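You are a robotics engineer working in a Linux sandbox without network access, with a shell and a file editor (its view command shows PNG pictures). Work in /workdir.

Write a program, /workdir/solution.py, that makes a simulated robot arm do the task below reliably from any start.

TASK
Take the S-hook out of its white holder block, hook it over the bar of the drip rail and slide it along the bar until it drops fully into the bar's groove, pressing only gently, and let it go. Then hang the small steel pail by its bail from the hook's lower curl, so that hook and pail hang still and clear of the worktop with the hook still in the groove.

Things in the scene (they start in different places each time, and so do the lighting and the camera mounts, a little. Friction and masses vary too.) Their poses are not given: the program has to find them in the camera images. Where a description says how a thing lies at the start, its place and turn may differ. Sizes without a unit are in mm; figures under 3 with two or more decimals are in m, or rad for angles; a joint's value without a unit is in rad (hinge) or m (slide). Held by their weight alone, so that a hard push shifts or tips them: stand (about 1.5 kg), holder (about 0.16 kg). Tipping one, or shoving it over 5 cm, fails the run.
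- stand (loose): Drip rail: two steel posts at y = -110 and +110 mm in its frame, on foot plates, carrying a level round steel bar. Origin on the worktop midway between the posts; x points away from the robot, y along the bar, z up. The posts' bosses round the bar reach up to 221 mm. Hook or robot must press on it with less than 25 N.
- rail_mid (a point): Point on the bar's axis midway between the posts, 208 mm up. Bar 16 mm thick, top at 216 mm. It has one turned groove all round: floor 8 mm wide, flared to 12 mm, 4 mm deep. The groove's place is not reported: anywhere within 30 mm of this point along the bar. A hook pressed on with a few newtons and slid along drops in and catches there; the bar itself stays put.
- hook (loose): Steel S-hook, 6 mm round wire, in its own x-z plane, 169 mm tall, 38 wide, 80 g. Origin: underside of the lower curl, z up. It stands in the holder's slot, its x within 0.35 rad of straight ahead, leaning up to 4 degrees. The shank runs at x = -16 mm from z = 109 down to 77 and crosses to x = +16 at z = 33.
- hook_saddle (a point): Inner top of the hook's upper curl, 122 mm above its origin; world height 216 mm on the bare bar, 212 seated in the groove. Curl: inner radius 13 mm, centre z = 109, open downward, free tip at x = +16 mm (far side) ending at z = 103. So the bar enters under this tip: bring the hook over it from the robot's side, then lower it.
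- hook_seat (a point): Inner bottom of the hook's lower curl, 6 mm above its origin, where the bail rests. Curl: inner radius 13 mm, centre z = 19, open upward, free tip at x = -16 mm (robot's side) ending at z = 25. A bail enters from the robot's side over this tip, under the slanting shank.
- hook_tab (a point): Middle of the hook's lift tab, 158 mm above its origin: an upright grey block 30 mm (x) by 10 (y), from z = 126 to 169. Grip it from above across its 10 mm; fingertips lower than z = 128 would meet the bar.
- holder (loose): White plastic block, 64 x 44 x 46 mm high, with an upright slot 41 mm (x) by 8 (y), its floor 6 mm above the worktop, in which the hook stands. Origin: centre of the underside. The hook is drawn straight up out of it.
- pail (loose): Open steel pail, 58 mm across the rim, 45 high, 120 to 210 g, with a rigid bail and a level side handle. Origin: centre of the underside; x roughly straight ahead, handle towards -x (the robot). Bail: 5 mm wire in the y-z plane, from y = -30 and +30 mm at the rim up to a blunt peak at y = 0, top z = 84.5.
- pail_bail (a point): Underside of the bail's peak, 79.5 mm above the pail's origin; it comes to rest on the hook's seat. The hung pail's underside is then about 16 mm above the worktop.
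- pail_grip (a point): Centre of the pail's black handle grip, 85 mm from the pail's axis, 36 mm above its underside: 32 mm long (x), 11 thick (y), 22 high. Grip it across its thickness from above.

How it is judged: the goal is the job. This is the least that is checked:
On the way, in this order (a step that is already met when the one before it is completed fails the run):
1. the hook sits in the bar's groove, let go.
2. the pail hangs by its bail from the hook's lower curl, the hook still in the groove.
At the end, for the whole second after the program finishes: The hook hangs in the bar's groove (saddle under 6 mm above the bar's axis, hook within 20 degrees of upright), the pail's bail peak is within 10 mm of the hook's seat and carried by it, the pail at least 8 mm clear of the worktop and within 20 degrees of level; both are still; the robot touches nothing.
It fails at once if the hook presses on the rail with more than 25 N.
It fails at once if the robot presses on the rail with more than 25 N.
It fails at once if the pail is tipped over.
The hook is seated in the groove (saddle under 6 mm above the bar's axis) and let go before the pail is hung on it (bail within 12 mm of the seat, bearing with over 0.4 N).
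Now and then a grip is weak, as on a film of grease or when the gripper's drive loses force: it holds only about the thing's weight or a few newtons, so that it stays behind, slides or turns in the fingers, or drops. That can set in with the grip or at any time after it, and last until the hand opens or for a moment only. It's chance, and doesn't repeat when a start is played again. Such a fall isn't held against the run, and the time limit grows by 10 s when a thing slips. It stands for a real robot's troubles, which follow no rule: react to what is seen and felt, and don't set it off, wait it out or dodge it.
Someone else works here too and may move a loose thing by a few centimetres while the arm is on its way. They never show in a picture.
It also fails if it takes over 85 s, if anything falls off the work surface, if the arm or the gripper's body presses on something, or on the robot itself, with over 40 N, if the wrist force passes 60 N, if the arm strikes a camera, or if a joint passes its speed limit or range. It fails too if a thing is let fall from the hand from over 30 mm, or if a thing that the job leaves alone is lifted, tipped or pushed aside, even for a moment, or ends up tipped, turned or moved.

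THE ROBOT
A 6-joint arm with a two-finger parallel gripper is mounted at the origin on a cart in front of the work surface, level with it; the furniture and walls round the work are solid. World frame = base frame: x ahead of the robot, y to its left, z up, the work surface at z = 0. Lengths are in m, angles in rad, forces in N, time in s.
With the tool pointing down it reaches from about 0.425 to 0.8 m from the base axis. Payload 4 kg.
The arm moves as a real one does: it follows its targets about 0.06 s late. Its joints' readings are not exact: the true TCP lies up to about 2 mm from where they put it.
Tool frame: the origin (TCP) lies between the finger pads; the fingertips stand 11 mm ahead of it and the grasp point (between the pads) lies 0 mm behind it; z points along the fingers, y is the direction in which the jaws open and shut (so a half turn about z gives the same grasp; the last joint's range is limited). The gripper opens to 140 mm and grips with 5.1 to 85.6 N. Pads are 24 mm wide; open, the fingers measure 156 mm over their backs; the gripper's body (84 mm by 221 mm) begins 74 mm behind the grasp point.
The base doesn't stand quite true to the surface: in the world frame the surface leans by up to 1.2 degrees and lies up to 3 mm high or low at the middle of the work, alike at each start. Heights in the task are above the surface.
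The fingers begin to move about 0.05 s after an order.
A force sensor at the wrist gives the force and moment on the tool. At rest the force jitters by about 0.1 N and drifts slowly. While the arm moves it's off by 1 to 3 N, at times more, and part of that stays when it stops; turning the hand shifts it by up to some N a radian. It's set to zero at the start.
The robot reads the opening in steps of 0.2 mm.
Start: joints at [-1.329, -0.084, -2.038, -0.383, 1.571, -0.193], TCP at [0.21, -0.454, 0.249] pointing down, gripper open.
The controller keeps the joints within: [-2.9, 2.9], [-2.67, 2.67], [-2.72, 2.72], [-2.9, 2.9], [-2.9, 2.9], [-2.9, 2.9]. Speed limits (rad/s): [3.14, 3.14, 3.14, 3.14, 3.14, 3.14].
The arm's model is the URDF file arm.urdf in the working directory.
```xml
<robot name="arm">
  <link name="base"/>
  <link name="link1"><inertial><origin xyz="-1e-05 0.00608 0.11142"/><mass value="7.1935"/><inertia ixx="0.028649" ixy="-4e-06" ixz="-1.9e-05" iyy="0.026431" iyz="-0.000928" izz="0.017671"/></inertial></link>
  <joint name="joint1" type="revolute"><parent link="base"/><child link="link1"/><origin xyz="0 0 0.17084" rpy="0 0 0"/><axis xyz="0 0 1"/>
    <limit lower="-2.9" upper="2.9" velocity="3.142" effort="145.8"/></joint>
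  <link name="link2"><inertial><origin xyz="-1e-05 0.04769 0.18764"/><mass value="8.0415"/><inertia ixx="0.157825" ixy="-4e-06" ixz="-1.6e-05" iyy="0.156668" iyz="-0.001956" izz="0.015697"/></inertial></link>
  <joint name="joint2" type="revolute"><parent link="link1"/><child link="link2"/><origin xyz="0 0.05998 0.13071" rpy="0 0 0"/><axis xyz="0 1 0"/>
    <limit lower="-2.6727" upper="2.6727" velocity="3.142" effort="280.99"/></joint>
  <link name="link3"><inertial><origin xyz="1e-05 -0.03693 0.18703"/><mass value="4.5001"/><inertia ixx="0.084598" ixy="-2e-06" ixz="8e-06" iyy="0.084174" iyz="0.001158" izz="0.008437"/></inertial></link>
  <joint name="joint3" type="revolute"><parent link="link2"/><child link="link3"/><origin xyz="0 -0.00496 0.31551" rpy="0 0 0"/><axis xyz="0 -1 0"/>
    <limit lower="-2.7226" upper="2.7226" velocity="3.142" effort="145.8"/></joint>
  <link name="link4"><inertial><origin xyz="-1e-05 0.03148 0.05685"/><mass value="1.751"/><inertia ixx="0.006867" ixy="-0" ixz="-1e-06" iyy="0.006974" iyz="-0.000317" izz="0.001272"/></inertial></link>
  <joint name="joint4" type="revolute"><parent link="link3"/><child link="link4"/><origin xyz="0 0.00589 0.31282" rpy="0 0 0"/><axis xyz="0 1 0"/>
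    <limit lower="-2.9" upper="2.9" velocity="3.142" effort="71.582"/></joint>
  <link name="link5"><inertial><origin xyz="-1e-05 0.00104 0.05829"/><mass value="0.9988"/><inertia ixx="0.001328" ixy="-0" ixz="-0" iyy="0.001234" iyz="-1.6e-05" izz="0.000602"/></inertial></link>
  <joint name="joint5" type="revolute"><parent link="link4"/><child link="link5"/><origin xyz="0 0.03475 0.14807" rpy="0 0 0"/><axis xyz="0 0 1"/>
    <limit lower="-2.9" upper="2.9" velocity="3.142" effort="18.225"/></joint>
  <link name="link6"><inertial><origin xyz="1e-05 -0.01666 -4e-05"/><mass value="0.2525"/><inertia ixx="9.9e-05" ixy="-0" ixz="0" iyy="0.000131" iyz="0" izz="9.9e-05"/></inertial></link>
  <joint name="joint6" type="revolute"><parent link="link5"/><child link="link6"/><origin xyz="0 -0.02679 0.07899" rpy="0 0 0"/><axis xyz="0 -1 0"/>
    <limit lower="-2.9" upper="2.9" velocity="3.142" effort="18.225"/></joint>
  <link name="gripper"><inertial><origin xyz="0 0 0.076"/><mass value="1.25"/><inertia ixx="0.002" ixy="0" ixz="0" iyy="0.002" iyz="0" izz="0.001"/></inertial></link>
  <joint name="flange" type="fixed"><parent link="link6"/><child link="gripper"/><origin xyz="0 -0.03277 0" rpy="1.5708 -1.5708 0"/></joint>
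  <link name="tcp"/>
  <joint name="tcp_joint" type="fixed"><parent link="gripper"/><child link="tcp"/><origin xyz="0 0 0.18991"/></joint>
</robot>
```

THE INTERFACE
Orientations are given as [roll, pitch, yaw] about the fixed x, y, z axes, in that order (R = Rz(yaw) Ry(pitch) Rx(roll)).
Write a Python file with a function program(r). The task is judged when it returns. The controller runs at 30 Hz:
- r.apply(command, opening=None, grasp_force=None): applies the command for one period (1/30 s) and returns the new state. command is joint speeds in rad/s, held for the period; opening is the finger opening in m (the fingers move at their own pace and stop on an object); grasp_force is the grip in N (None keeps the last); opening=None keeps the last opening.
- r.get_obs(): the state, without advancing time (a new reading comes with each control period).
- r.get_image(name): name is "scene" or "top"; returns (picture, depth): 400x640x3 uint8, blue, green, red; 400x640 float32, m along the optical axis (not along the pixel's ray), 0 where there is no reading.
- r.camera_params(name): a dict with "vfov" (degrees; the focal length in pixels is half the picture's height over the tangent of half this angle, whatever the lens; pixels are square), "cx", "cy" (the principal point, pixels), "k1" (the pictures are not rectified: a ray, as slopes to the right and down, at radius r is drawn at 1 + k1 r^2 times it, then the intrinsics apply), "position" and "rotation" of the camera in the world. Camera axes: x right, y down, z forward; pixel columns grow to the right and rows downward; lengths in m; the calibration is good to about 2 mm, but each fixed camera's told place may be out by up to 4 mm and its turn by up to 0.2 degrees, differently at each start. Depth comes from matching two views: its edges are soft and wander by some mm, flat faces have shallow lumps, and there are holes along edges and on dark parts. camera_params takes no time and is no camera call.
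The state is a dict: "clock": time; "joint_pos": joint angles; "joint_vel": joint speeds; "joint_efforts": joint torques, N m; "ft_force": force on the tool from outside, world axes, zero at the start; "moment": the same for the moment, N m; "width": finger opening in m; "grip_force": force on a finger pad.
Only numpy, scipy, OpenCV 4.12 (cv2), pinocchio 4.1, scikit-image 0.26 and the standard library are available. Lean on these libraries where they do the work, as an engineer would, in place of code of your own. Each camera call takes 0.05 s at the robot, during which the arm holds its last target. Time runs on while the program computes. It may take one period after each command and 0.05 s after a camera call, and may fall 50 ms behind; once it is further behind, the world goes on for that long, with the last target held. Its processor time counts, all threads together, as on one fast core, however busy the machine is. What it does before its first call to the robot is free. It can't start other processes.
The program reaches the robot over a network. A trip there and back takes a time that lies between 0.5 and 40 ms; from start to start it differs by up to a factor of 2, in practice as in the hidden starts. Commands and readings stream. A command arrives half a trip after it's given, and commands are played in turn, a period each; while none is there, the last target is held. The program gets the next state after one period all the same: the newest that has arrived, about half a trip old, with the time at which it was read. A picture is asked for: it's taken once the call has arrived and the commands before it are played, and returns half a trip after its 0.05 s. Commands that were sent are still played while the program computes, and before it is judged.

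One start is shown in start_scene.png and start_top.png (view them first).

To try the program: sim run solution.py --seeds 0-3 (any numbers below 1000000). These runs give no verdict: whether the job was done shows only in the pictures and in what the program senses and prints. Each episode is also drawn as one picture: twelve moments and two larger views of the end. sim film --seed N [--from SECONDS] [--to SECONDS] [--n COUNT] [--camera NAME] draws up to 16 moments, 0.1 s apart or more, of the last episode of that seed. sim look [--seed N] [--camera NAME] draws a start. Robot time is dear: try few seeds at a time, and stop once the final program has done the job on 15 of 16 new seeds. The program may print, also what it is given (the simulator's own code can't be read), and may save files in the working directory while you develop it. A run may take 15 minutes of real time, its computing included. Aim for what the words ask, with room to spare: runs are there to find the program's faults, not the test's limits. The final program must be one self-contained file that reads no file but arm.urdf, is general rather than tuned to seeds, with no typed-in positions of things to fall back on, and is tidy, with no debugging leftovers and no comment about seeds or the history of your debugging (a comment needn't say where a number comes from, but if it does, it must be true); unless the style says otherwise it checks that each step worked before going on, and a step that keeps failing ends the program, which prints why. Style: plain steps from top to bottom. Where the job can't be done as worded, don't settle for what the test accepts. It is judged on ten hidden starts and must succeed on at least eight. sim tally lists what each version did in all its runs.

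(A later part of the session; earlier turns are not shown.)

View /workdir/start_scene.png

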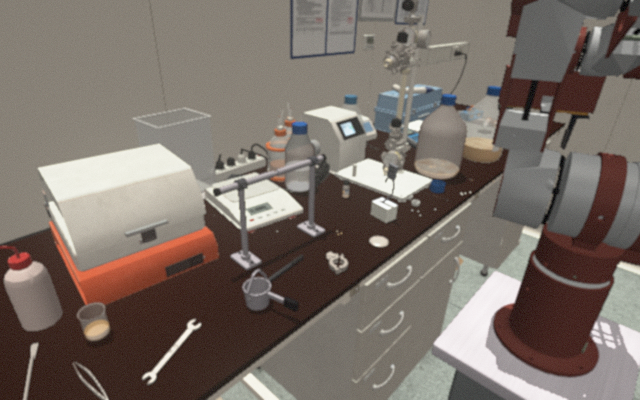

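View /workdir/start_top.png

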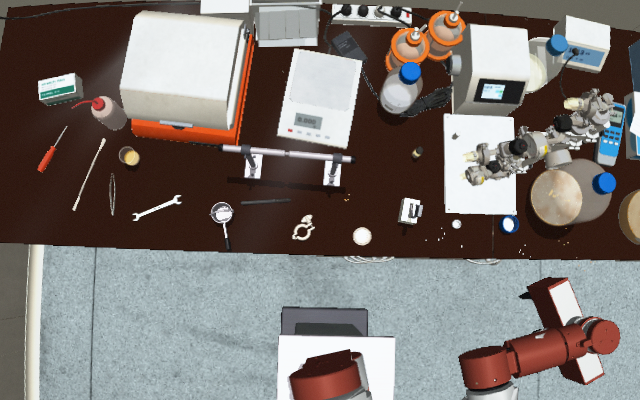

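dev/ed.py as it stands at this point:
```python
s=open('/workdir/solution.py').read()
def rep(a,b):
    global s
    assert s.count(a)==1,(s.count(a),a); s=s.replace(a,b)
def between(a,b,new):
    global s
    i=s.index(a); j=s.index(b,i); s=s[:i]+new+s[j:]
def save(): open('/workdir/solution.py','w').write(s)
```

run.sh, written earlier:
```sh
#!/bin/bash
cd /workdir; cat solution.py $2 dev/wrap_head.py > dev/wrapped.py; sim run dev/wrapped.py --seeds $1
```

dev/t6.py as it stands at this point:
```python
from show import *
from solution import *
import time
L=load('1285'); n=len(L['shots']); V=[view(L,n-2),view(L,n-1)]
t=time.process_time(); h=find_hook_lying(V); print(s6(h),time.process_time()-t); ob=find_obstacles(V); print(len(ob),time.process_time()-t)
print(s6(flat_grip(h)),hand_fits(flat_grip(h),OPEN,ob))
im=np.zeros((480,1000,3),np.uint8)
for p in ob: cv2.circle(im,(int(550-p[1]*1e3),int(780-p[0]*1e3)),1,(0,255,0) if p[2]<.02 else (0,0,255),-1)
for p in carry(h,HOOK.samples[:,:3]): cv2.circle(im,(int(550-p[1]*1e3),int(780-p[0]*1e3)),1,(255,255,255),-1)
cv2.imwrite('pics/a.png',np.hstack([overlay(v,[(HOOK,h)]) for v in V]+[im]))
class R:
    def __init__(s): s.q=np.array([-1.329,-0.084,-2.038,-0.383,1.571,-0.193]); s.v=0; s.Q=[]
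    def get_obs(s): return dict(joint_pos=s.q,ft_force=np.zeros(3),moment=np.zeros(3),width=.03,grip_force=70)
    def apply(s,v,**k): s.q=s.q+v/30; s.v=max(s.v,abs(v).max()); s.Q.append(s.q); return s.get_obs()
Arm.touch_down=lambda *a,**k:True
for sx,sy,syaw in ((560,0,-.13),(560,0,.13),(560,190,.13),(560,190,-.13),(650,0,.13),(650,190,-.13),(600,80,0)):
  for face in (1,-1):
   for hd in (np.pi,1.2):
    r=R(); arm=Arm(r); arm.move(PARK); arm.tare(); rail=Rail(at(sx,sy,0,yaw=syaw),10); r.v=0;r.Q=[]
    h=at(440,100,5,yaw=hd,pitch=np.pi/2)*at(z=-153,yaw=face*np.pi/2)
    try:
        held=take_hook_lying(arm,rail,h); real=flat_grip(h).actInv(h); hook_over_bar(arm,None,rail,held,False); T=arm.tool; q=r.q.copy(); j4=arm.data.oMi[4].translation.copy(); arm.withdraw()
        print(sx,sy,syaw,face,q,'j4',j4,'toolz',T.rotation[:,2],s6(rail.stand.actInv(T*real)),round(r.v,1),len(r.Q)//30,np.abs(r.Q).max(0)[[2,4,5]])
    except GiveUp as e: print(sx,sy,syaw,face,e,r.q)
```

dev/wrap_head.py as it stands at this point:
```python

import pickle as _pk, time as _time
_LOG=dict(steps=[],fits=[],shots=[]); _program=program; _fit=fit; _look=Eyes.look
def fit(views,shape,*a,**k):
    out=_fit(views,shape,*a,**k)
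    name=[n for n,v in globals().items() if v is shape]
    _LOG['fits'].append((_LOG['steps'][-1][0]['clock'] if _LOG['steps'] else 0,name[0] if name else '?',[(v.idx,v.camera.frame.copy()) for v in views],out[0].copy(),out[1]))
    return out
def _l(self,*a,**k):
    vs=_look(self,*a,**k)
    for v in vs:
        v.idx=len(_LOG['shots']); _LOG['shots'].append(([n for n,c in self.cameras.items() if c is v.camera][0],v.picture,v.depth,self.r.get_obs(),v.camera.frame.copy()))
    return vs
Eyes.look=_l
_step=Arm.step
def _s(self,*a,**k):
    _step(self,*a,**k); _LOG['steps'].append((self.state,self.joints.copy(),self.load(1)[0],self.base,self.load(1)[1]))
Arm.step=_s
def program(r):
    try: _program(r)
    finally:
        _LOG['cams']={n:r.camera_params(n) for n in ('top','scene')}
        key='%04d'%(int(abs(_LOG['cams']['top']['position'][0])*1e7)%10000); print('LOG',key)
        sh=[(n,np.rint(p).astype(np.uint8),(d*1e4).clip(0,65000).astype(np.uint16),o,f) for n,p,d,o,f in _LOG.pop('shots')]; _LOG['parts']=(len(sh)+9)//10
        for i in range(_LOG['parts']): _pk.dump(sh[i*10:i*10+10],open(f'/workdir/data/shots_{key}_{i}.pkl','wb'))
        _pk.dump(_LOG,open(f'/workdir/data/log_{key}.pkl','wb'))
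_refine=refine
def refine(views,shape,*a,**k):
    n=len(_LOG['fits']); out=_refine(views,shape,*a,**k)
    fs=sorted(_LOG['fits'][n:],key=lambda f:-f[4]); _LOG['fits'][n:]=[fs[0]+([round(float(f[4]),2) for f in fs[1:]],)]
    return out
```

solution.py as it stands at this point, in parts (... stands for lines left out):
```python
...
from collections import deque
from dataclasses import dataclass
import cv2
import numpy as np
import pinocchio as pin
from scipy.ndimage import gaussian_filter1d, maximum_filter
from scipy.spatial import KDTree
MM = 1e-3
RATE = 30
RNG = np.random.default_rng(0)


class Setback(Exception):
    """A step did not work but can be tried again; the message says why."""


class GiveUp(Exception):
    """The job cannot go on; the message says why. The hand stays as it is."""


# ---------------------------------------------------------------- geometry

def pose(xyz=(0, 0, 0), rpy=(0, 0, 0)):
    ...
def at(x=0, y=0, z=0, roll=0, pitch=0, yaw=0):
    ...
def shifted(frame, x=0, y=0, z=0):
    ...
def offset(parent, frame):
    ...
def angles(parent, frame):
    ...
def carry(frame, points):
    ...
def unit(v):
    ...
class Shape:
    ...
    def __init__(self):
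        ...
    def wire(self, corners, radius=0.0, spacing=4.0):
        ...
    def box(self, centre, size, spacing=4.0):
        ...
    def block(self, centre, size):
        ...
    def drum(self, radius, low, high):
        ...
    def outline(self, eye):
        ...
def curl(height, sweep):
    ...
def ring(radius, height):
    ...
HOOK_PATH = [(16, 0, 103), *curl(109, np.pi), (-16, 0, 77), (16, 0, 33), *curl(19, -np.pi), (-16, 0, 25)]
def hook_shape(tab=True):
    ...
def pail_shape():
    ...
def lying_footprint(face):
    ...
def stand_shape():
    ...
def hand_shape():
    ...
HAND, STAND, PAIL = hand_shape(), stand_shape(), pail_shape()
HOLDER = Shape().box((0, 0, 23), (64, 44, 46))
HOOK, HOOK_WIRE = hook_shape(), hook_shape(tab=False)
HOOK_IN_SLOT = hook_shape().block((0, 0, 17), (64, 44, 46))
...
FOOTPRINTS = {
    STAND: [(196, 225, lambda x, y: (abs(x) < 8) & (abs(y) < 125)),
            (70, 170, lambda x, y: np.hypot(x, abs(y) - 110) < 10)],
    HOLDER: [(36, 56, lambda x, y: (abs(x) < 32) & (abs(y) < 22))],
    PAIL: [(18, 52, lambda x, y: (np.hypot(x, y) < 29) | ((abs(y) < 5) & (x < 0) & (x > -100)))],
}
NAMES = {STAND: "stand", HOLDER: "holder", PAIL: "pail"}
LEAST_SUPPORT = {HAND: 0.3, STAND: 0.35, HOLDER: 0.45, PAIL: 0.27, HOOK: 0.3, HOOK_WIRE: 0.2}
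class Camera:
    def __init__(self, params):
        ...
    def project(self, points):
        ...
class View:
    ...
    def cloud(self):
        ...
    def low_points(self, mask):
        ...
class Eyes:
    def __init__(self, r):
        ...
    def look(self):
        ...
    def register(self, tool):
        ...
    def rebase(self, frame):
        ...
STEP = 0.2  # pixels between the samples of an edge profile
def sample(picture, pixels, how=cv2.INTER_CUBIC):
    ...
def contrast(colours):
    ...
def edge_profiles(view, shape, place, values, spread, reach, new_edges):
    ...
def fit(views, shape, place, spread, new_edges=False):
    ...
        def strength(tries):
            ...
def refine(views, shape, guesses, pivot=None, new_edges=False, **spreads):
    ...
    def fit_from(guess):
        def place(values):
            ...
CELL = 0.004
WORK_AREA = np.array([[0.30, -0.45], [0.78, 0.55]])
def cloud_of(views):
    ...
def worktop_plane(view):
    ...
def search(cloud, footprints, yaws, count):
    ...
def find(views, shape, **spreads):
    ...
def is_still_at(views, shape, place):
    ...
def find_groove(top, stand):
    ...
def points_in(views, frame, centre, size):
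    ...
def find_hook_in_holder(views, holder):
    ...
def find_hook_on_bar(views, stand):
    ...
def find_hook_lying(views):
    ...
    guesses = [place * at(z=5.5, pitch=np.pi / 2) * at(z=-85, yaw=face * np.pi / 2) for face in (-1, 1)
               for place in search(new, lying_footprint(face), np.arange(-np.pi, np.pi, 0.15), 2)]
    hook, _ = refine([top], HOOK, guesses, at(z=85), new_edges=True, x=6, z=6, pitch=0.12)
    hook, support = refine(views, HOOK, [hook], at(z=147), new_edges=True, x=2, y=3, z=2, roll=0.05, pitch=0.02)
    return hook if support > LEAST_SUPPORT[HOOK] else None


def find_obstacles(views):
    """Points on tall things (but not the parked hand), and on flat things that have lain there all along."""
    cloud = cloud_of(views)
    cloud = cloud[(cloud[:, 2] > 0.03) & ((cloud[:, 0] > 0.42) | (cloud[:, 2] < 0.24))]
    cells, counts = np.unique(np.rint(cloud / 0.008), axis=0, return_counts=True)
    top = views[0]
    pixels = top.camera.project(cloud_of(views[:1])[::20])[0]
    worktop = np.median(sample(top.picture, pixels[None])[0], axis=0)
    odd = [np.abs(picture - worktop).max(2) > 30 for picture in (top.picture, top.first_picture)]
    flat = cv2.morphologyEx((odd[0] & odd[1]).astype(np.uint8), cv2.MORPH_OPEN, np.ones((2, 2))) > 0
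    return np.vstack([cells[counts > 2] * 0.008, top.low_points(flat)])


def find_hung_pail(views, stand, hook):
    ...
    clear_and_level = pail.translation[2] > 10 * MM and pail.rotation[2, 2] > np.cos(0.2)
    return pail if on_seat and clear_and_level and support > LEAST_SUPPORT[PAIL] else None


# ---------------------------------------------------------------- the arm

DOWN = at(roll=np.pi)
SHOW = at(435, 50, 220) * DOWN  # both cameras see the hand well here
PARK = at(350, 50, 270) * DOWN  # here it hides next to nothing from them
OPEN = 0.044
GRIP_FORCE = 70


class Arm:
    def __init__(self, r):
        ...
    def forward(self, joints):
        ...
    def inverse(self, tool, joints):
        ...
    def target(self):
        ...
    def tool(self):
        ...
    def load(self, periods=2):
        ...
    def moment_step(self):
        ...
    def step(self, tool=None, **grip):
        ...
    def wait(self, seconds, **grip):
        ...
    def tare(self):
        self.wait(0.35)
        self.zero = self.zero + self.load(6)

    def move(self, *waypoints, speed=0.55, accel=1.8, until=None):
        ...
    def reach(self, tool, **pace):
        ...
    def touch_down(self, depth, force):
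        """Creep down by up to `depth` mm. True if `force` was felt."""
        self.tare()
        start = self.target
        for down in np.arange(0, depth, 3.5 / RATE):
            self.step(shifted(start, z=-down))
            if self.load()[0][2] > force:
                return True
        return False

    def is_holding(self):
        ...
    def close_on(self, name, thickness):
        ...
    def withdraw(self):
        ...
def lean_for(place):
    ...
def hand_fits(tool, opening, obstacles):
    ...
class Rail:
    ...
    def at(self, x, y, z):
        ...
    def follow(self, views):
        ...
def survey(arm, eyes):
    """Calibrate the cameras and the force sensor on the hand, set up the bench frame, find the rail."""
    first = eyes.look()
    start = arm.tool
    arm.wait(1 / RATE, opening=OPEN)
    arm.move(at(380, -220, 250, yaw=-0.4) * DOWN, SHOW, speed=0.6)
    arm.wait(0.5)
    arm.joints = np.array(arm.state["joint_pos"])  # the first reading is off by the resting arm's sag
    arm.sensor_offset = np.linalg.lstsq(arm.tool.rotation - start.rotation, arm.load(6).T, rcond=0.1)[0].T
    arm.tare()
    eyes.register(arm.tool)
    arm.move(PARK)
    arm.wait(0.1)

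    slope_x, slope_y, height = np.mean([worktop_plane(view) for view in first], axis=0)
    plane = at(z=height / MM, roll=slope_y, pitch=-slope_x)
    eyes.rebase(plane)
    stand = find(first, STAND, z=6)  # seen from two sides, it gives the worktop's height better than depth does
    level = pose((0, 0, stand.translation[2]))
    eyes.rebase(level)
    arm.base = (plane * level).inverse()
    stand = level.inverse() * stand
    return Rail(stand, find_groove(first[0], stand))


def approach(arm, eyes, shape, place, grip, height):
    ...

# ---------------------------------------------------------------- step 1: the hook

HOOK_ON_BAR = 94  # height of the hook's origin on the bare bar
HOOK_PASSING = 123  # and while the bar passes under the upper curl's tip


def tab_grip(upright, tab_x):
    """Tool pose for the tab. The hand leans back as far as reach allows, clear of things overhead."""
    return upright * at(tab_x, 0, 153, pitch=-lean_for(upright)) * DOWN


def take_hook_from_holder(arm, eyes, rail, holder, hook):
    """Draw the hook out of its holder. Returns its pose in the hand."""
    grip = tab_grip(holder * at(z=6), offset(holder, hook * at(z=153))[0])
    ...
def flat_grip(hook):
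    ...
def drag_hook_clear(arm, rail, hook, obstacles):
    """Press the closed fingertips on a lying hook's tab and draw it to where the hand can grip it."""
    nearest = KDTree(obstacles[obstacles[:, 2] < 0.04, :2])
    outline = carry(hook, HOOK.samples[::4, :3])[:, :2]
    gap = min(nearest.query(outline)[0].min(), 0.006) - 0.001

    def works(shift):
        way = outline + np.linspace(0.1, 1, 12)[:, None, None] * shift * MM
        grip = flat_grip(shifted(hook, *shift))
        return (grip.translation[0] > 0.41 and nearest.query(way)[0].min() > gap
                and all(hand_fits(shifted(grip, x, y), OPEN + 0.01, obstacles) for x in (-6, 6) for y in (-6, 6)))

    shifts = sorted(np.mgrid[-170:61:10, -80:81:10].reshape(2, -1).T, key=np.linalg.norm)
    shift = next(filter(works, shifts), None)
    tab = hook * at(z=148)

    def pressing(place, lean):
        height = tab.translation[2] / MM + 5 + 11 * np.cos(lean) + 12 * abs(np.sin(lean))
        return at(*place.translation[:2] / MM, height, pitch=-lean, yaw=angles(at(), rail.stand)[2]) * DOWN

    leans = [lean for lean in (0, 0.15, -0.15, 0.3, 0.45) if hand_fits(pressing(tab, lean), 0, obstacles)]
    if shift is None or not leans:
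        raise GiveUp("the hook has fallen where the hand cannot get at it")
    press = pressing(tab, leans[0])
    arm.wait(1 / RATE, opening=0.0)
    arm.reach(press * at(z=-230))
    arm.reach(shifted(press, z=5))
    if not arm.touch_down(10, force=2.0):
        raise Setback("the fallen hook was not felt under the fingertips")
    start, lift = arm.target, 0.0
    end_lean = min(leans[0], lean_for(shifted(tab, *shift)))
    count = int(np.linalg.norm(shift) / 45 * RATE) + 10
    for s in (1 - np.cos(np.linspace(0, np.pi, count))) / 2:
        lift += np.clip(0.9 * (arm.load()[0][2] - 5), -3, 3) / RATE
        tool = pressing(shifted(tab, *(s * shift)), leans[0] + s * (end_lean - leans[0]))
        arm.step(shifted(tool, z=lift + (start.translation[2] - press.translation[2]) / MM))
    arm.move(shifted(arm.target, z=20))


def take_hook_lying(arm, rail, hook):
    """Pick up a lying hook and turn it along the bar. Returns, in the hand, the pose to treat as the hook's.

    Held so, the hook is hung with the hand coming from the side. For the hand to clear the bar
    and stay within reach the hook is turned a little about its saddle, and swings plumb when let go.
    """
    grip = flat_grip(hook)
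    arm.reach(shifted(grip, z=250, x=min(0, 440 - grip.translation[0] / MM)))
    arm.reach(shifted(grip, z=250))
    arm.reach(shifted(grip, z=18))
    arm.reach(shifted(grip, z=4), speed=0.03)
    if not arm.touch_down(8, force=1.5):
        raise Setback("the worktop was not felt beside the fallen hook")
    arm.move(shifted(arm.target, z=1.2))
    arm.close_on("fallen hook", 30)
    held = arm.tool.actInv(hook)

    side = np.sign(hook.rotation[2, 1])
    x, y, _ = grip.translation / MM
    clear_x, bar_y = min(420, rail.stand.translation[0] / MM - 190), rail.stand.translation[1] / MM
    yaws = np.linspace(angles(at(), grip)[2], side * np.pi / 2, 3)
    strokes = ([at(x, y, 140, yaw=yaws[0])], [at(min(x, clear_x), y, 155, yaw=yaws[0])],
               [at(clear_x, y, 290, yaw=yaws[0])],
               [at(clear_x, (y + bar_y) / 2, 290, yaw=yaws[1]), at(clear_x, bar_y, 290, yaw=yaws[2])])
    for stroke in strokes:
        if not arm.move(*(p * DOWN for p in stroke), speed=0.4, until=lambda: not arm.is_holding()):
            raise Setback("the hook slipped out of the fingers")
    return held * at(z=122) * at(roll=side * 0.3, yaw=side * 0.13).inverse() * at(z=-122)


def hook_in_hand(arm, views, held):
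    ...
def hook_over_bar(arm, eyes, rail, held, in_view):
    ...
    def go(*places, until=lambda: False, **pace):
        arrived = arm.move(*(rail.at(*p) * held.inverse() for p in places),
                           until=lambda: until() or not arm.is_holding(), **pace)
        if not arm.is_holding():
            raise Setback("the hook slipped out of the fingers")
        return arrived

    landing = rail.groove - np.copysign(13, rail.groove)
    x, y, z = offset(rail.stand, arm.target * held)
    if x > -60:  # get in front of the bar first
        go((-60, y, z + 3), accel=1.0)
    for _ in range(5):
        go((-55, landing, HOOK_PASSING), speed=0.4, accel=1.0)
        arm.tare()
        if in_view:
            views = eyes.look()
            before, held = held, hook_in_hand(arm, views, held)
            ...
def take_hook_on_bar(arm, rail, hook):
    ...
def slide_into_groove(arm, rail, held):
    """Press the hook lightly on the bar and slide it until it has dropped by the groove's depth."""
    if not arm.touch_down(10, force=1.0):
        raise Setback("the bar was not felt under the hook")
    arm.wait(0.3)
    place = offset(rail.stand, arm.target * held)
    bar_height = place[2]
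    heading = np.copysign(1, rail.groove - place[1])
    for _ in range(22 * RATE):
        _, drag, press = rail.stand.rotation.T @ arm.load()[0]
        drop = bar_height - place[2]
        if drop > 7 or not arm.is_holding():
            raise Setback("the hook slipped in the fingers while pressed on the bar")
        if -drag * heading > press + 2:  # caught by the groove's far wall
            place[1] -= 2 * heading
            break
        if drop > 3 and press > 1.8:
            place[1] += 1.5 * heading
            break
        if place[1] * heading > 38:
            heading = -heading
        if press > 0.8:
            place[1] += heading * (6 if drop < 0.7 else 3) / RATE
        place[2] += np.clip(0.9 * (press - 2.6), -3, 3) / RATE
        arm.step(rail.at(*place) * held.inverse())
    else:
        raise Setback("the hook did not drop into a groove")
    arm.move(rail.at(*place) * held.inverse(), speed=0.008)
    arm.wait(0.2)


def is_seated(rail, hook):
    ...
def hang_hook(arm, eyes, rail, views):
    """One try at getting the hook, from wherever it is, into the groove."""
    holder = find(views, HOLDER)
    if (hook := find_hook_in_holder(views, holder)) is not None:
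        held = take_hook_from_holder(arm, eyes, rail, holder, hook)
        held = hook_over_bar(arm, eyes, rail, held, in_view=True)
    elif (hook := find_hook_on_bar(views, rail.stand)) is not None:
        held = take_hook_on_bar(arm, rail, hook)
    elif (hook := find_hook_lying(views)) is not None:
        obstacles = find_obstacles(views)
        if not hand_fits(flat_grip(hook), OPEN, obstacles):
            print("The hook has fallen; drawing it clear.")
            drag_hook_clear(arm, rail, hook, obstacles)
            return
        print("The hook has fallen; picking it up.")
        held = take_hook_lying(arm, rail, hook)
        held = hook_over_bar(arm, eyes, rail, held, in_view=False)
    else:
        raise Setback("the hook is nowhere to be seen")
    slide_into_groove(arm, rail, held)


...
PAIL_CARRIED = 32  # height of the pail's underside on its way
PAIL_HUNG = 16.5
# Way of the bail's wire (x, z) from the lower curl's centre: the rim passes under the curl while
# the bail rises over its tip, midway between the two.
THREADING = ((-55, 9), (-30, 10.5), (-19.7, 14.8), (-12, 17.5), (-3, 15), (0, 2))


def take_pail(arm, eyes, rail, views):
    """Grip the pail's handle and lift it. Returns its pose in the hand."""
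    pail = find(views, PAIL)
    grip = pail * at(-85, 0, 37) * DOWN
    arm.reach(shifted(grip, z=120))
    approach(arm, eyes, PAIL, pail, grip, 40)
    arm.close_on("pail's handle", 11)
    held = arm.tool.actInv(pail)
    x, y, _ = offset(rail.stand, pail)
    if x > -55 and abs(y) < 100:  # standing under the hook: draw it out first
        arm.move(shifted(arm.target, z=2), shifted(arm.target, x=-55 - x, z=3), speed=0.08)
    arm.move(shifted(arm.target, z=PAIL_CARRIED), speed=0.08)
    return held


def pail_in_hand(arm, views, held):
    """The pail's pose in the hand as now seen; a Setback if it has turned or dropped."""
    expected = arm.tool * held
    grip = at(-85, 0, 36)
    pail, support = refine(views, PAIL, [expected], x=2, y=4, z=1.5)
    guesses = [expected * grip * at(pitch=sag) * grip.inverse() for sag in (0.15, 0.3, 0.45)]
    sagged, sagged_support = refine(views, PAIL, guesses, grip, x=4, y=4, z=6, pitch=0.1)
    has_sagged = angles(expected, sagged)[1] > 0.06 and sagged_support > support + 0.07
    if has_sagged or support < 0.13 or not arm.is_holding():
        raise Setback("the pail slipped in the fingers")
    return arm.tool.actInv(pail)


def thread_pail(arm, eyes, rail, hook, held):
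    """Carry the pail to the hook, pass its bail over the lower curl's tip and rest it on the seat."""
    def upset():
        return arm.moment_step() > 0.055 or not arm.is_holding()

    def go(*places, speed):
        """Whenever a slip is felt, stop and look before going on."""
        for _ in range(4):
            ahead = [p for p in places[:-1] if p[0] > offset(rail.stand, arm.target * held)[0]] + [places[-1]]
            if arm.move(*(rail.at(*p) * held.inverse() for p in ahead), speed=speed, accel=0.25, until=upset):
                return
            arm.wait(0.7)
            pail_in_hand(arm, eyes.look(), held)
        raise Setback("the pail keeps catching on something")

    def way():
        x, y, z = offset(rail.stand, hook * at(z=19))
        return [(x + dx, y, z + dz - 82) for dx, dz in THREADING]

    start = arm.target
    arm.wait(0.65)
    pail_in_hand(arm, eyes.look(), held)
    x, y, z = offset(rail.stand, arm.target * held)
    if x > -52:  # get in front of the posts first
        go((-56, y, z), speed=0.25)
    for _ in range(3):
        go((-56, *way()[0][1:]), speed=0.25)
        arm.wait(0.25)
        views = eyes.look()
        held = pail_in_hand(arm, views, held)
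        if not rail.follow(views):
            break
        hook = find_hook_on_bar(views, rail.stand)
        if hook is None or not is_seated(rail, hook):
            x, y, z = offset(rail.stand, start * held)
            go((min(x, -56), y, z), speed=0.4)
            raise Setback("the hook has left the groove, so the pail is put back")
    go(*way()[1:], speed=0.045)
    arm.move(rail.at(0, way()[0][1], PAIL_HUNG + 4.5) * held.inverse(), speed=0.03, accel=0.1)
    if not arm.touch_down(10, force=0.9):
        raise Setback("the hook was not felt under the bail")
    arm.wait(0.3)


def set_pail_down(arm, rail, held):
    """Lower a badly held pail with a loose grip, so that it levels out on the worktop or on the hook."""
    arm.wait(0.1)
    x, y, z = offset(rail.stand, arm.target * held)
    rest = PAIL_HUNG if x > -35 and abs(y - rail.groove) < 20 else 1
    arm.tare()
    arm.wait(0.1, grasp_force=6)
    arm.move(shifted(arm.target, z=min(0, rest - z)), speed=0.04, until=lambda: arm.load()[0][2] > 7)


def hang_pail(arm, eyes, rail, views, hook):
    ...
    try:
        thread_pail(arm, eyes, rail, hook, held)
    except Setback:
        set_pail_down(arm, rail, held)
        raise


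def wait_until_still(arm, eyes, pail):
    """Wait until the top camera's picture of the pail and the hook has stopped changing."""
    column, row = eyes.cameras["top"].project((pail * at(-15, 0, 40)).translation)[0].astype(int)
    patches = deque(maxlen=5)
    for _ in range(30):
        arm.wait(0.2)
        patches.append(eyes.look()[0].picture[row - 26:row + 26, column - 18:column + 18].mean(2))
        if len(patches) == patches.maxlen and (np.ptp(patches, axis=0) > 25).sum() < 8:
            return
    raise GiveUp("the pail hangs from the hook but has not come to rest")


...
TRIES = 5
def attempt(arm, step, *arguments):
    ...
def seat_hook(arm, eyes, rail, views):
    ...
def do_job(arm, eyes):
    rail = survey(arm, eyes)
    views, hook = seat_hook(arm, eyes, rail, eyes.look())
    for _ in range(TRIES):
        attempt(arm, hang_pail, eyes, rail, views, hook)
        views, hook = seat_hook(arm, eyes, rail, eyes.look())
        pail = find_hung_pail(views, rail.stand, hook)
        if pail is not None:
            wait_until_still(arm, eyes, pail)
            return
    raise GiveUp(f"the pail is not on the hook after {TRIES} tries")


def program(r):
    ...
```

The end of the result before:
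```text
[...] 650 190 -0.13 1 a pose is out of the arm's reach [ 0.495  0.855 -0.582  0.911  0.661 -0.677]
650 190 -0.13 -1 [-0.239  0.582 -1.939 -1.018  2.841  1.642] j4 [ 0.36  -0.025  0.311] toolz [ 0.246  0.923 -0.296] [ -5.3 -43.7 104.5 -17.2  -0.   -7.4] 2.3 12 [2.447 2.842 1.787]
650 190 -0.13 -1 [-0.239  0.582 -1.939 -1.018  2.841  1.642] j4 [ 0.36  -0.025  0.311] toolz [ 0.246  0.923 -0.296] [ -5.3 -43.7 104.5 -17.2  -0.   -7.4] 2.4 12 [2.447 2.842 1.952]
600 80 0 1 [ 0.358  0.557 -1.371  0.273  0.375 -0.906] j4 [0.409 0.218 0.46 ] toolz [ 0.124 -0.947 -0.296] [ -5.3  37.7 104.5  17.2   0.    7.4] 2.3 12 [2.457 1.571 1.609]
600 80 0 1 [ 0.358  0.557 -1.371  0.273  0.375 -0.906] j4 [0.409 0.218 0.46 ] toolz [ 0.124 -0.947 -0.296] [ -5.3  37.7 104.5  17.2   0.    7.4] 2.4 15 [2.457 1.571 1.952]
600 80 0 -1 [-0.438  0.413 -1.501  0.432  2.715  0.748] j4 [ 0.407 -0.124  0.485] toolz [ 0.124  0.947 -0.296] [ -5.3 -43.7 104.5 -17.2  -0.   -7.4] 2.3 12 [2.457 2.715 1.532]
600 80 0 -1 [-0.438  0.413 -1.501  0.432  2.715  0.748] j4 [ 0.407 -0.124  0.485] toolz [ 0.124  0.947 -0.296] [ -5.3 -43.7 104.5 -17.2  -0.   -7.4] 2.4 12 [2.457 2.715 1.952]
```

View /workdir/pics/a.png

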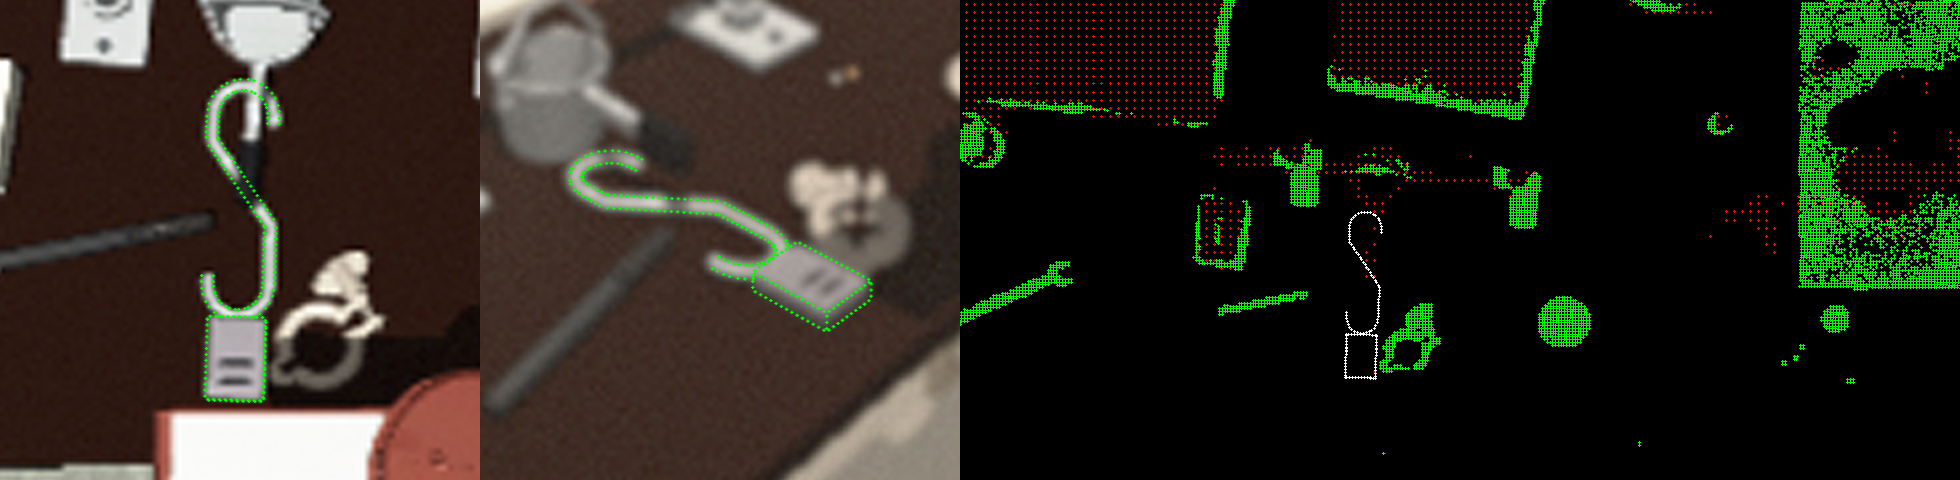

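```bash
cd /workdir/dev; python3 - <<'E'
from ed import *
import ed
rep('''    return held * at(z=122) * at(roll=side * 0.3, yaw=side * 0.13).inverse() * at(z=-122)
''','''    wrist_reach = np.hypot(*rail.at(0, rail.groove + side * 220, 0).translation[:2])
    swing = np.clip(1.5 * (wrist_reach - 0.53), 0, 0.3)
    return held * at(z=122) * at(roll=side * 0.3, yaw=side * swing).inverse() * at(z=-122)
''')
rep("def find_obstacles(views):","def find_obstacles(views, stand):")
rep("[cells[counts > 2] * 0.008, top.low_points(flat)]","[cells[counts > 2] * 0.008, carry(stand, STAND.samples[:, :3]), top.low_points(flat)]")
rep("find_obstacles(views)\n","find_obstacles(views, rail.stand)\n")
rep("grip.translation[0] > 0.41","grip.translation[0] > 0.40")
rep("        return [(x + dx, y, z + dz - 82) for dx, dz in THREADING]","        yaw = angles(rail.stand, hook)[2]\n        return [(x + dx, y + max(dx, -16) * np.sin(yaw), z + dz - 82) for dx, dz in THREADING]")
rep("rail.at(0, way()[0][1], PAIL","rail.at(0, way()[-1][1], PAIL")
save()
E
sed -i 's/find_obstacles(V)/find_obstacles(V,at(604,106))/; s/(np.pi,1.2)/(np.pi,)/' t6.py; OMP_NUM_THREADS=1 python3 t6.py | cut -c1-150;  rm ../data/shots_*; ./run.sh 18
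```

```text
[571.2 143.8   4.2 -89.6   0.   88. ] 0.38679244
18690 0.569196773
[418.3 149.2  11.  180.    0.   -2. ] False
560 0 -0.13 1 [ 0.245  0.413 -1.598  0.177  0.371 -0.921] j4 [0.383 0.158 0.457] toolz [ 0.023 -0.955 -0.296] [ -6.3  37.5 104.5  17.2   0.    8.8] 2.
560 0 -0.13 -1 [-0.604  0.387 -1.47   0.627  2.638  0.595] j4 [ 0.38  -0.188  0.506] toolz [ 0.183  0.938 -0.296] [ -2.6 -43.9 104.5 -17.2  -0.   -3.6
560 0 0.13 1 [ 0.254  0.383 -2.01  -0.651  0.305 -1.391] j4 [0.305 0.142 0.365] toolz [ 0.19  -0.936 -0.296] [ -2.9  37.9 104.5  17.2   0.    4.1] 2.3
560 0 0.13 -1 [-0.568  0.594 -1.108  0.912  2.515  0.442] j4 [ 0.443 -0.211  0.522] toolz [ 0.009  0.955 -0.296] [ -5.7 -43.6 104.5 -17.2  -0.   -8. ]
560 190 0.13 1 [ 0.559  0.496 -1.487  0.184  0.365 -0.942] j4 [0.338 0.283 0.454] toolz [ 0.326 -0.898 -0.296] [ -8.9  37.1 104.5  17.2   0.   12.5] 2
560 190 0.13 -1 [-0.26   0.357 -1.584  0.397  2.718  0.757] j4 [ 0.404 -0.044  0.484] toolz [-0.042  0.954 -0.296] [ -3.5 -43.9 104.5 -17.2  -0.   -4.
560 190 -0.13 1 [ 0.54   0.725 -0.965  0.757  0.48  -0.637] j4 [0.415 0.319 0.501] toolz [ 0.152 -0.943 -0.296] [-11.7  36.3 104.5  17.2   0.   16.6] 
560 190 -0.13 -1 [-0.277  0.21  -2.01  -0.218  2.81   1.118] j4 [ 0.319 -0.028  0.421] toolz [ 0.128  0.947 -0.296] [ -0.2 -44.  104.5 -17.2  -0.   -0
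650 0 0.13 1 [ 0.217  0.819 -1.772 -1.359  0.319 -1.927] j4 [0.372 0.144 0.251] toolz [ 0.306 -0.905 -0.296] [ -8.   37.2 104.5  17.2   0.   11.2] 2.3
650 0 0.13 -1 [-0.516  0.688 -1.027  0.73   2.663  0.639] j4 [ 0.474 -0.199  0.5  ] toolz [ 0.131  0.946 -0.296] [-10.9 -42.6 104.5 -17.2  -0.  -15.3]
650 190 -0.13 1 a pose is out of the arm's reach [ 0.507  1.127 -0.243  1.02   0.448 -0.7  ]
650 190 -0.13 -1 [-0.239  0.598 -1.946 -1.072  2.84   1.674] j4 [ 0.358 -0.024  0.304] toolz [ 0.254  0.921 -0.296] [ -5.7 -43.6 104.5 -17.2  -0.   -8
600 80 0 1 [ 0.364  0.486 -1.613 -0.089  0.333 -1.109] j4 [0.368 0.206 0.423] toolz [ 0.207 -0.933 -0.296] [ -8.9  37.  104.5  17.2   0.   12.5] 2.3 1
600 80 0 -1 [-0.438  0.418 -1.491  0.442  2.712  0.742] j4 [ 0.409 -0.124  0.486] toolz [ 0.12   0.948 -0.296] [ -5.2 -43.7 104.5 -17.2  -0.   -7.2] 2
seed 18: stopped at 105.01 s: out of time (105.01 s, 4.46 s of it while the program computed)
  peaks (forces smoothed over 0.04 s; joint_speed as a share of its limit): {'wrist_N': 14.82, 'joint_speed': 0.76}; upsets: ['stand was moved 35 mm at 42.7 s']
  printed:
    No firm grip on the hook's tab; opening again.
    The hook hangs in the groove at 22.8 s.
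    Setback at 30.6 s: the pail slipped in the fingers.
    The stand has been moved.
    Setback at 49.6 s: the hook has left the groove, so the pail is put back.
    The hook has fallen; drawing it clear.
    The hook has fallen; drawing it clear.
    The hook has fallen; picking it up.
    The hook hangs in the groove at 90.3 s.
    Setback at 98.1 s: the pail slipped in the fingers.
seed 18 drawn, picture: /workdir/pics/film_33_18.png
1 run
```

```bash
cd /workdir; sim film --seed 18 --from 51 --to 90 --n 16 --camera top; sim film --seed 18 --from 72 --to 90 --n 16
```

```text
picture: /workdir/pics/part_2_18.png
picture: /workdir/pics/part_3_18.png
```

View /workdir/pics/part_2_18.png

View /workdir/pics/part_3_18.png

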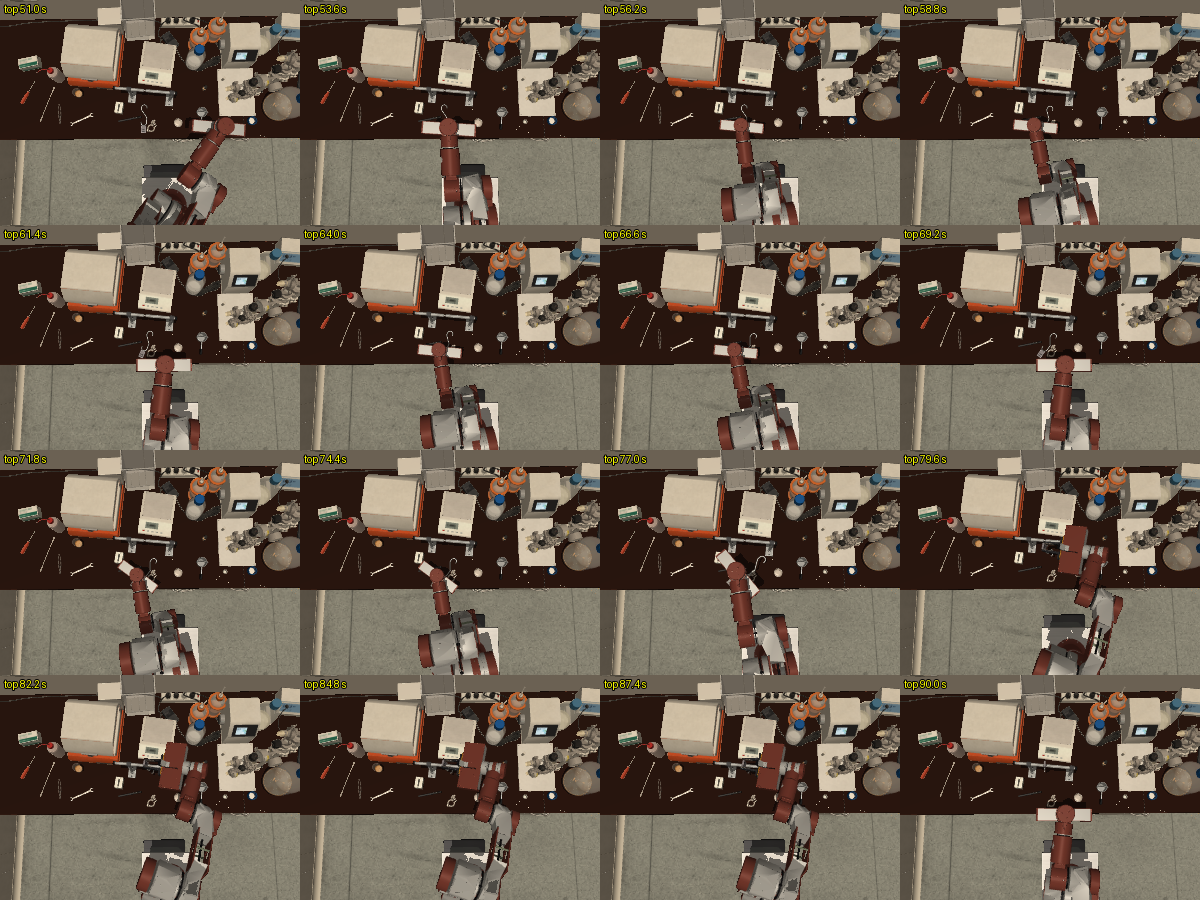

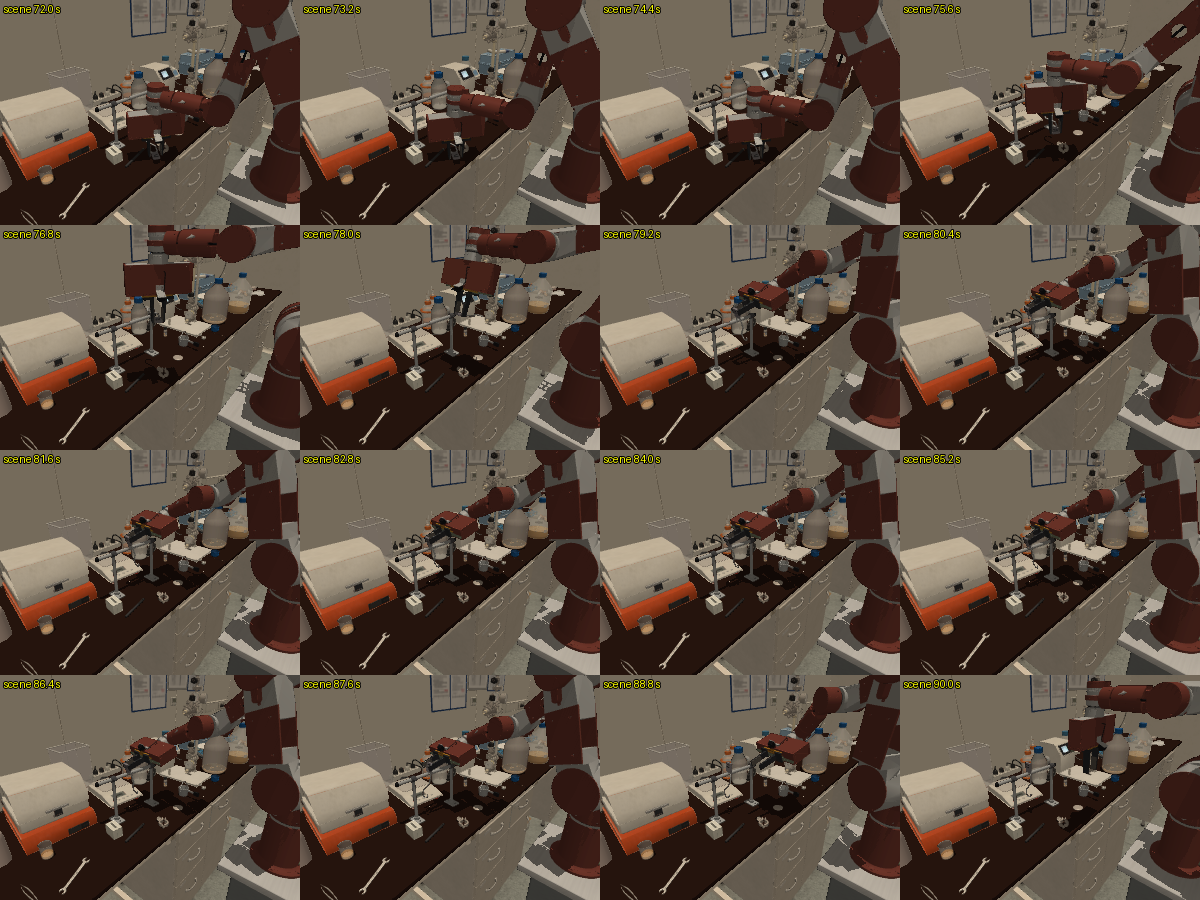

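```bash
cd /workdir/dev; python3 - <<'E'
from ed import *
import ed
# survey
rep('''    arm.wait(0.5)
    arm.joints =''','''    arm.wait(0.45)
    arm.joints =''')
rep('''    arm.tare()
    eyes.register(arm.tool)
    arm.move(PARK)
    arm.wait(0.1)
''','''    arm.wait(0.2)
    eyes.register(arm.tool)
''')
rep("    return Rail(stand, find_groove(first[0], stand))","    return Rail(stand, find_groove(first[0], stand)), first")
rep('''set up the bench frame, find the rail."""''','''and set up the bench frame.

    Returns the rail, and the views taken before the arm was in the way.
    """''')
rep('''    rail = survey(arm, eyes)
    views, hook = seat_hook(arm, eyes, rail, eyes.look())''','''    rail, views = survey(arm, eyes)
    views, hook = seat_hook(arm, eyes, rail, views)''')
rep("SHOW = at(435, 50, 220)","SHOW = at(430, 50, 225)")
# tare as part of the pause
rep('''        self.wait(0.35)
        self.zero''','''        self.wait(0.3)
        self.zero''')
rep("np.arange(0, depth, 3.5 / RATE)","np.arange(0, depth, 4.5 / RATE)")
# slide
rep('''    arm.wait(0.3)
    place = offset''','''    arm.wait(0.2)
    place = offset''')
rep("(6 if drop < 0.7 else 3)","(7 if drop < 0.7 else 3.5)")
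rep("np.clip(0.9 * (press - 2.6), -3, 3)","np.clip(1.2 * (press - 2.8), -4, 4)")
rep('''speed=0.008)
    arm.wait(0.2)''','''speed=0.01)
    arm.wait(0.1)''')
# drag
between('    nearest = KDTree','    tab = hook * at(z=148)','''    nearest = KDTree(obstacles[obstacles[:, 2] < 0.04, :2])
    outline = HOOK.samples[::4, :3]
    gap = min(nearest.query(carry(hook, outline)[:, :2])[0].min(), 0.006) - 0.001

    def works(shift):
        """The hook trails behind its tab, turning about its far end."""
        trailing = hook
        steps = int(np.linalg.norm(shift) / 10) + 1
        for step in [np.append(shift, 0) / steps] * steps:
            across, _, along = trailing.rotation.T @ step
            trailing = trailing * at(z=along + 10) * at(pitch=across / 138) * at(z=-10)
            if nearest.query(carry(trailing, outline)[:, :2])[0].min() < gap:
                return False
        grip = flat_grip(trailing)
        return grip.translation[0] > 0.40 and all(
            hand_fits(grip * at(x, y, yaw=turn), OPEN, obstacles) for x, y, turn in TOLERANCE)

    shifts = sorted(np.mgrid[-170:61:10, -80:81:10].reshape(2, -1).T, key=np.linalg.norm)
    shift = next(filter(works, shifts), None)
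''')
rep('''

def tab_grip''','''TOLERANCE = [(x, y, turn) for x in (-7, 7) for y in (-7, 7) for turn in (-0.15, 0.15)]  # of a dragged hook's pose


def tab_grip''')
rep("np.linalg.norm(shift) / 45 * RATE","np.linalg.norm(shift) / 60 * RATE")
rep('''    arm.reach(press * at(z=-230))
    arm.reach(shifted(press, z=5))
''','''    arm.reach(press * at(z=-230))
    arm.reach(shifted(press, z=4), speed=0.4)
''')
rep('''    arm.reach(shifted(grip, z=250, x=min(0, 440 - grip.translation[0] / MM)))
    arm.reach(shifted(grip, z=250))
    arm.reach(shifted(grip, z=18))
    arm.reach(shifted(grip, z=4), speed=0.03)
    if not arm.touch_down(8,''','''    halfway = at(*PARK.translation / MM, yaw=angles(at(), grip)[2] / 2) * DOWN
    arm.move(halfway, shifted(grip, z=260))
    arm.reach(shifted(grip, z=3), speed=0.4)
    if not arm.touch_down(7,''')
between('    strokes = (','    for stroke in strokes','''    strokes = ([at(x, y, 130, yaw=yaws[0]), at(min(x, clear_x), y, 160, yaw=yaws[0]), at(clear_x, y, 290, yaw=yaws[0])],
               [at(clear_x, (y + bar_y) / 2, 290, yaw=yaws[1]), at(clear_x, bar_y, 290, yaw=yaws[2])])
''')
# pail
between('def take_pail','def pail_in_hand','''def handle_grip(pail):
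    return pail * at(-85, 0, 37) * DOWN


def lift_pail(arm, rail, pail):
    """Close on the pail's handle and lift it. Returns its pose in the hand."""
    arm.close_on("pail's handle", 11)
    held = arm.tool.actInv(pail)
    x, y, _ = offset(rail.stand, pail)
    if x > -45 and abs(y) < 100:  # standing under the hook: draw it out first
        arm.move(shifted(arm.target, z=2), shifted(arm.target, x=-55 - x, z=3), speed=0.08)
    arm.move(shifted(arm.target, z=PAIL_CARRIED), speed=0.1)
    return held


''')
rep('''            go((min(x, -56), y, z), speed=0.4)
            raise Setback("the hook has left the groove, so the pail is put back")
''','''            arm.move(rail.at(min(x, -56), y, z) * held.inverse(), speed=0.4, accel=0.8)
            arm.move(shifted(arm.target, z=1 - z), speed=0.1)
            raise Setback("the hook has left the groove, so the pail is put back")
''')
rep('''raise Setback("the pail slipped in the fingers")''','''raise Slip("the pail slipped in the fingers")''')
rep('''raise Setback("the pail keeps catching on something")''','''raise Slip("the pail keeps catching on something")''')
rep('''raise Setback("the hook was not felt under the bail")''','''raise Slip("the hook was not felt under the bail")''')
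rep("a Setback if it has turned","a Slip if it has turned")
rep('''class GiveUp(''','''class Slip(Setback):
    """The pail is not where the hand should be holding it."""


class GiveUp(''')
between('def set_pail_down','def wait_until_still','''def set_pail_down(arm, height):
    """Lower a badly held pail with a loose grip, so that it levels out on whatever is under it."""
    arm.tare()
    arm.wait(0.1, grasp_force=6)
    down = height + 37 - arm.target.translation[2] / MM
    arm.move(shifted(arm.target, z=min(0, down)), speed=0.06, until=lambda: arm.load()[0][2] > 8)


def hang_pail(arm, eyes, rail, views, hook):
    """One try at getting the pail from the worktop onto the hook, with a fresh grip after a slip."""
    pail = find(views, PAIL)
    arm.reach(shifted(handle_grip(pail), z=120))
    approach(arm, eyes, PAIL, pail, handle_grip(pail), 40)
    for _ in range(3):
        held = lift_pail(arm, rail, pail)
        try:
            return thread_pail(arm, eyes, rail, hook, held)
        except Slip as why:
            x, y, _ = offset(rail.stand, arm.target * held)
            if x > -35 and abs(y) < 60:  # it may hang on the hook already
                set_pail_down(arm, PAIL_HUNG)
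                raise
            print(f"At {arm.state['clock']:.1f} s {why}; setting it down to grip it again.")
            set_pail_down(arm, 0)
        arm.wait(0.4, opening=OPEN)
        under_hand = arm.tool * held
        guess = at(*under_hand.translation[:2] / MM, yaw=angles(at(), under_hand)[2])
        pail, support = refine(eyes.look(), PAIL, [guess * at(x) for x in (-10, 0, 10)], x=8, y=6)
        if support < LEAST_SUPPORT[PAIL]:
            raise Setback("the pail is no longer standing between the fingers")
        arm.move(handle_grip(pail), speed=0.08)
        arm.wait(0.1)
    raise Setback("the pail keeps slipping")


''')
rep('''        x, y, z = offset(rail.stand, hook * at(z=19))
        yaw = angles(rail.stand, hook)[2]
''','''        x, y, z = offset(at(), on_stand * at(z=19))
        yaw = angles(at(), on_stand)[2]
''')
rep('''    start = arm.target
    arm.wait(0.65)''','''    start, on_stand = arm.target, rail.stand.actInv(hook)
    arm.wait(0.65)''')
rep('''so the pail is put back")
''','''so the pail is put back")
        on_stand = rail.stand.actInv(hook)
''')
rep('''            return thread_pail(arm, eyes, rail, hook, held)
''','''            return thread_pail(arm, eyes, rail, on_stand, held)
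''')
rep("def thread_pail(arm, eyes, rail, hook, held):","def thread_pail(arm, eyes, rail, on_stand, held):")
rep('''rest it on the seat."""''','''rest it on the seat.

    `on_stand` is the hook's pose in the stand's frame.
    """''')
rep("start, on_stand = arm.target, rail.stand.actInv(hook)","start = arm.target")
rep('''    pail = find(views, PAIL)
    arm.reach(shifted(handle''','''    pail, on_stand = find(views, PAIL), rail.stand.actInv(hook)
    arm.reach(shifted(handle''')
rep('''        raise Slip("the hook was not felt under the bail")
    arm.wait(0.3)''','''        raise Slip("the hook was not felt under the bail")
    arm.wait(0.2)''')
rep('''    for _ in range(30):
        arm.wait(0.2)
        patches.append(eyes.look()[0].picture[row - 26:row + 26, column - 18:column + 18].mean(2))
''','''    for _ in range(50):
        arm.wait(0.2)
        patches.append(eyes.r.get_image("top")[0][row - 26:row + 26, column - 18:column + 18].mean(2))
''')
save()
E
python3 - <<'E'
s=open('/workdir/dev/wrap_head.py').read()
s=s.replace("self.load(1)[1]))","self.load(1)[1]))\n    if self.state['clock']>98: raise GiveUp('dev: out of time')")
open('/workdir/dev/wrap_head.py','w').write(s)
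E
./run.sh 18,17,7
```

```text
seed 18: ran (73.93 s, 2.8 s of it while the program computed)
  peaks (forces smoothed over 0.04 s; joint_speed as a share of its limit): {'wrist_N': 11.11, 'joint_speed': 0.63}; upsets: ['stand was moved 35 mm at 28.4 s']
  printed:
    The hook hangs in the groove at 19.2 s.
    The stand has been moved.
    Setback at 32.7 s: the hook has left the groove, so the pail is put back.
    The hook has fallen; picking it up.
    The hook hangs in the groove at 53.9 s.
    Done: the hook is in the groove and the pail hangs still from it.
    LOG 1285
seed 17: ran (39.43 s, 1.32 s of it while the program computed)
  peaks (forces smoothed over 0.04 s; joint_speed as a share of its limit): {'wrist_N': 4.86, 'joint_speed': 0.54}
  printed:
    The hook hangs in the groove at 18.8 s.
    Done: the hook is in the groove and the pail hangs still from it.
    LOG 2000
seed 7: ran (43.53 s, 1.45 s of it while the program computed)
  peaks (forces smoothed over 0.04 s; joint_speed as a share of its limit): {'wrist_N': 5.79, 'joint_speed': 0.56}
  printed:
    The hook hangs in the groove at 19.1 s.
    At 24.5 s the pail slipped in the fingers; setting it down to grip it again.
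    Done: the hook is in the groove and the pail hangs still from it.
    LOG 6255
seed 7 drawn, picture: /workdir/pics/film_36_7.png
seed 17 drawn, picture: /workdir/pics/film_36_17.png
seed 18 drawn, picture: /workdir/pics/film_36_18.png
3 run
```

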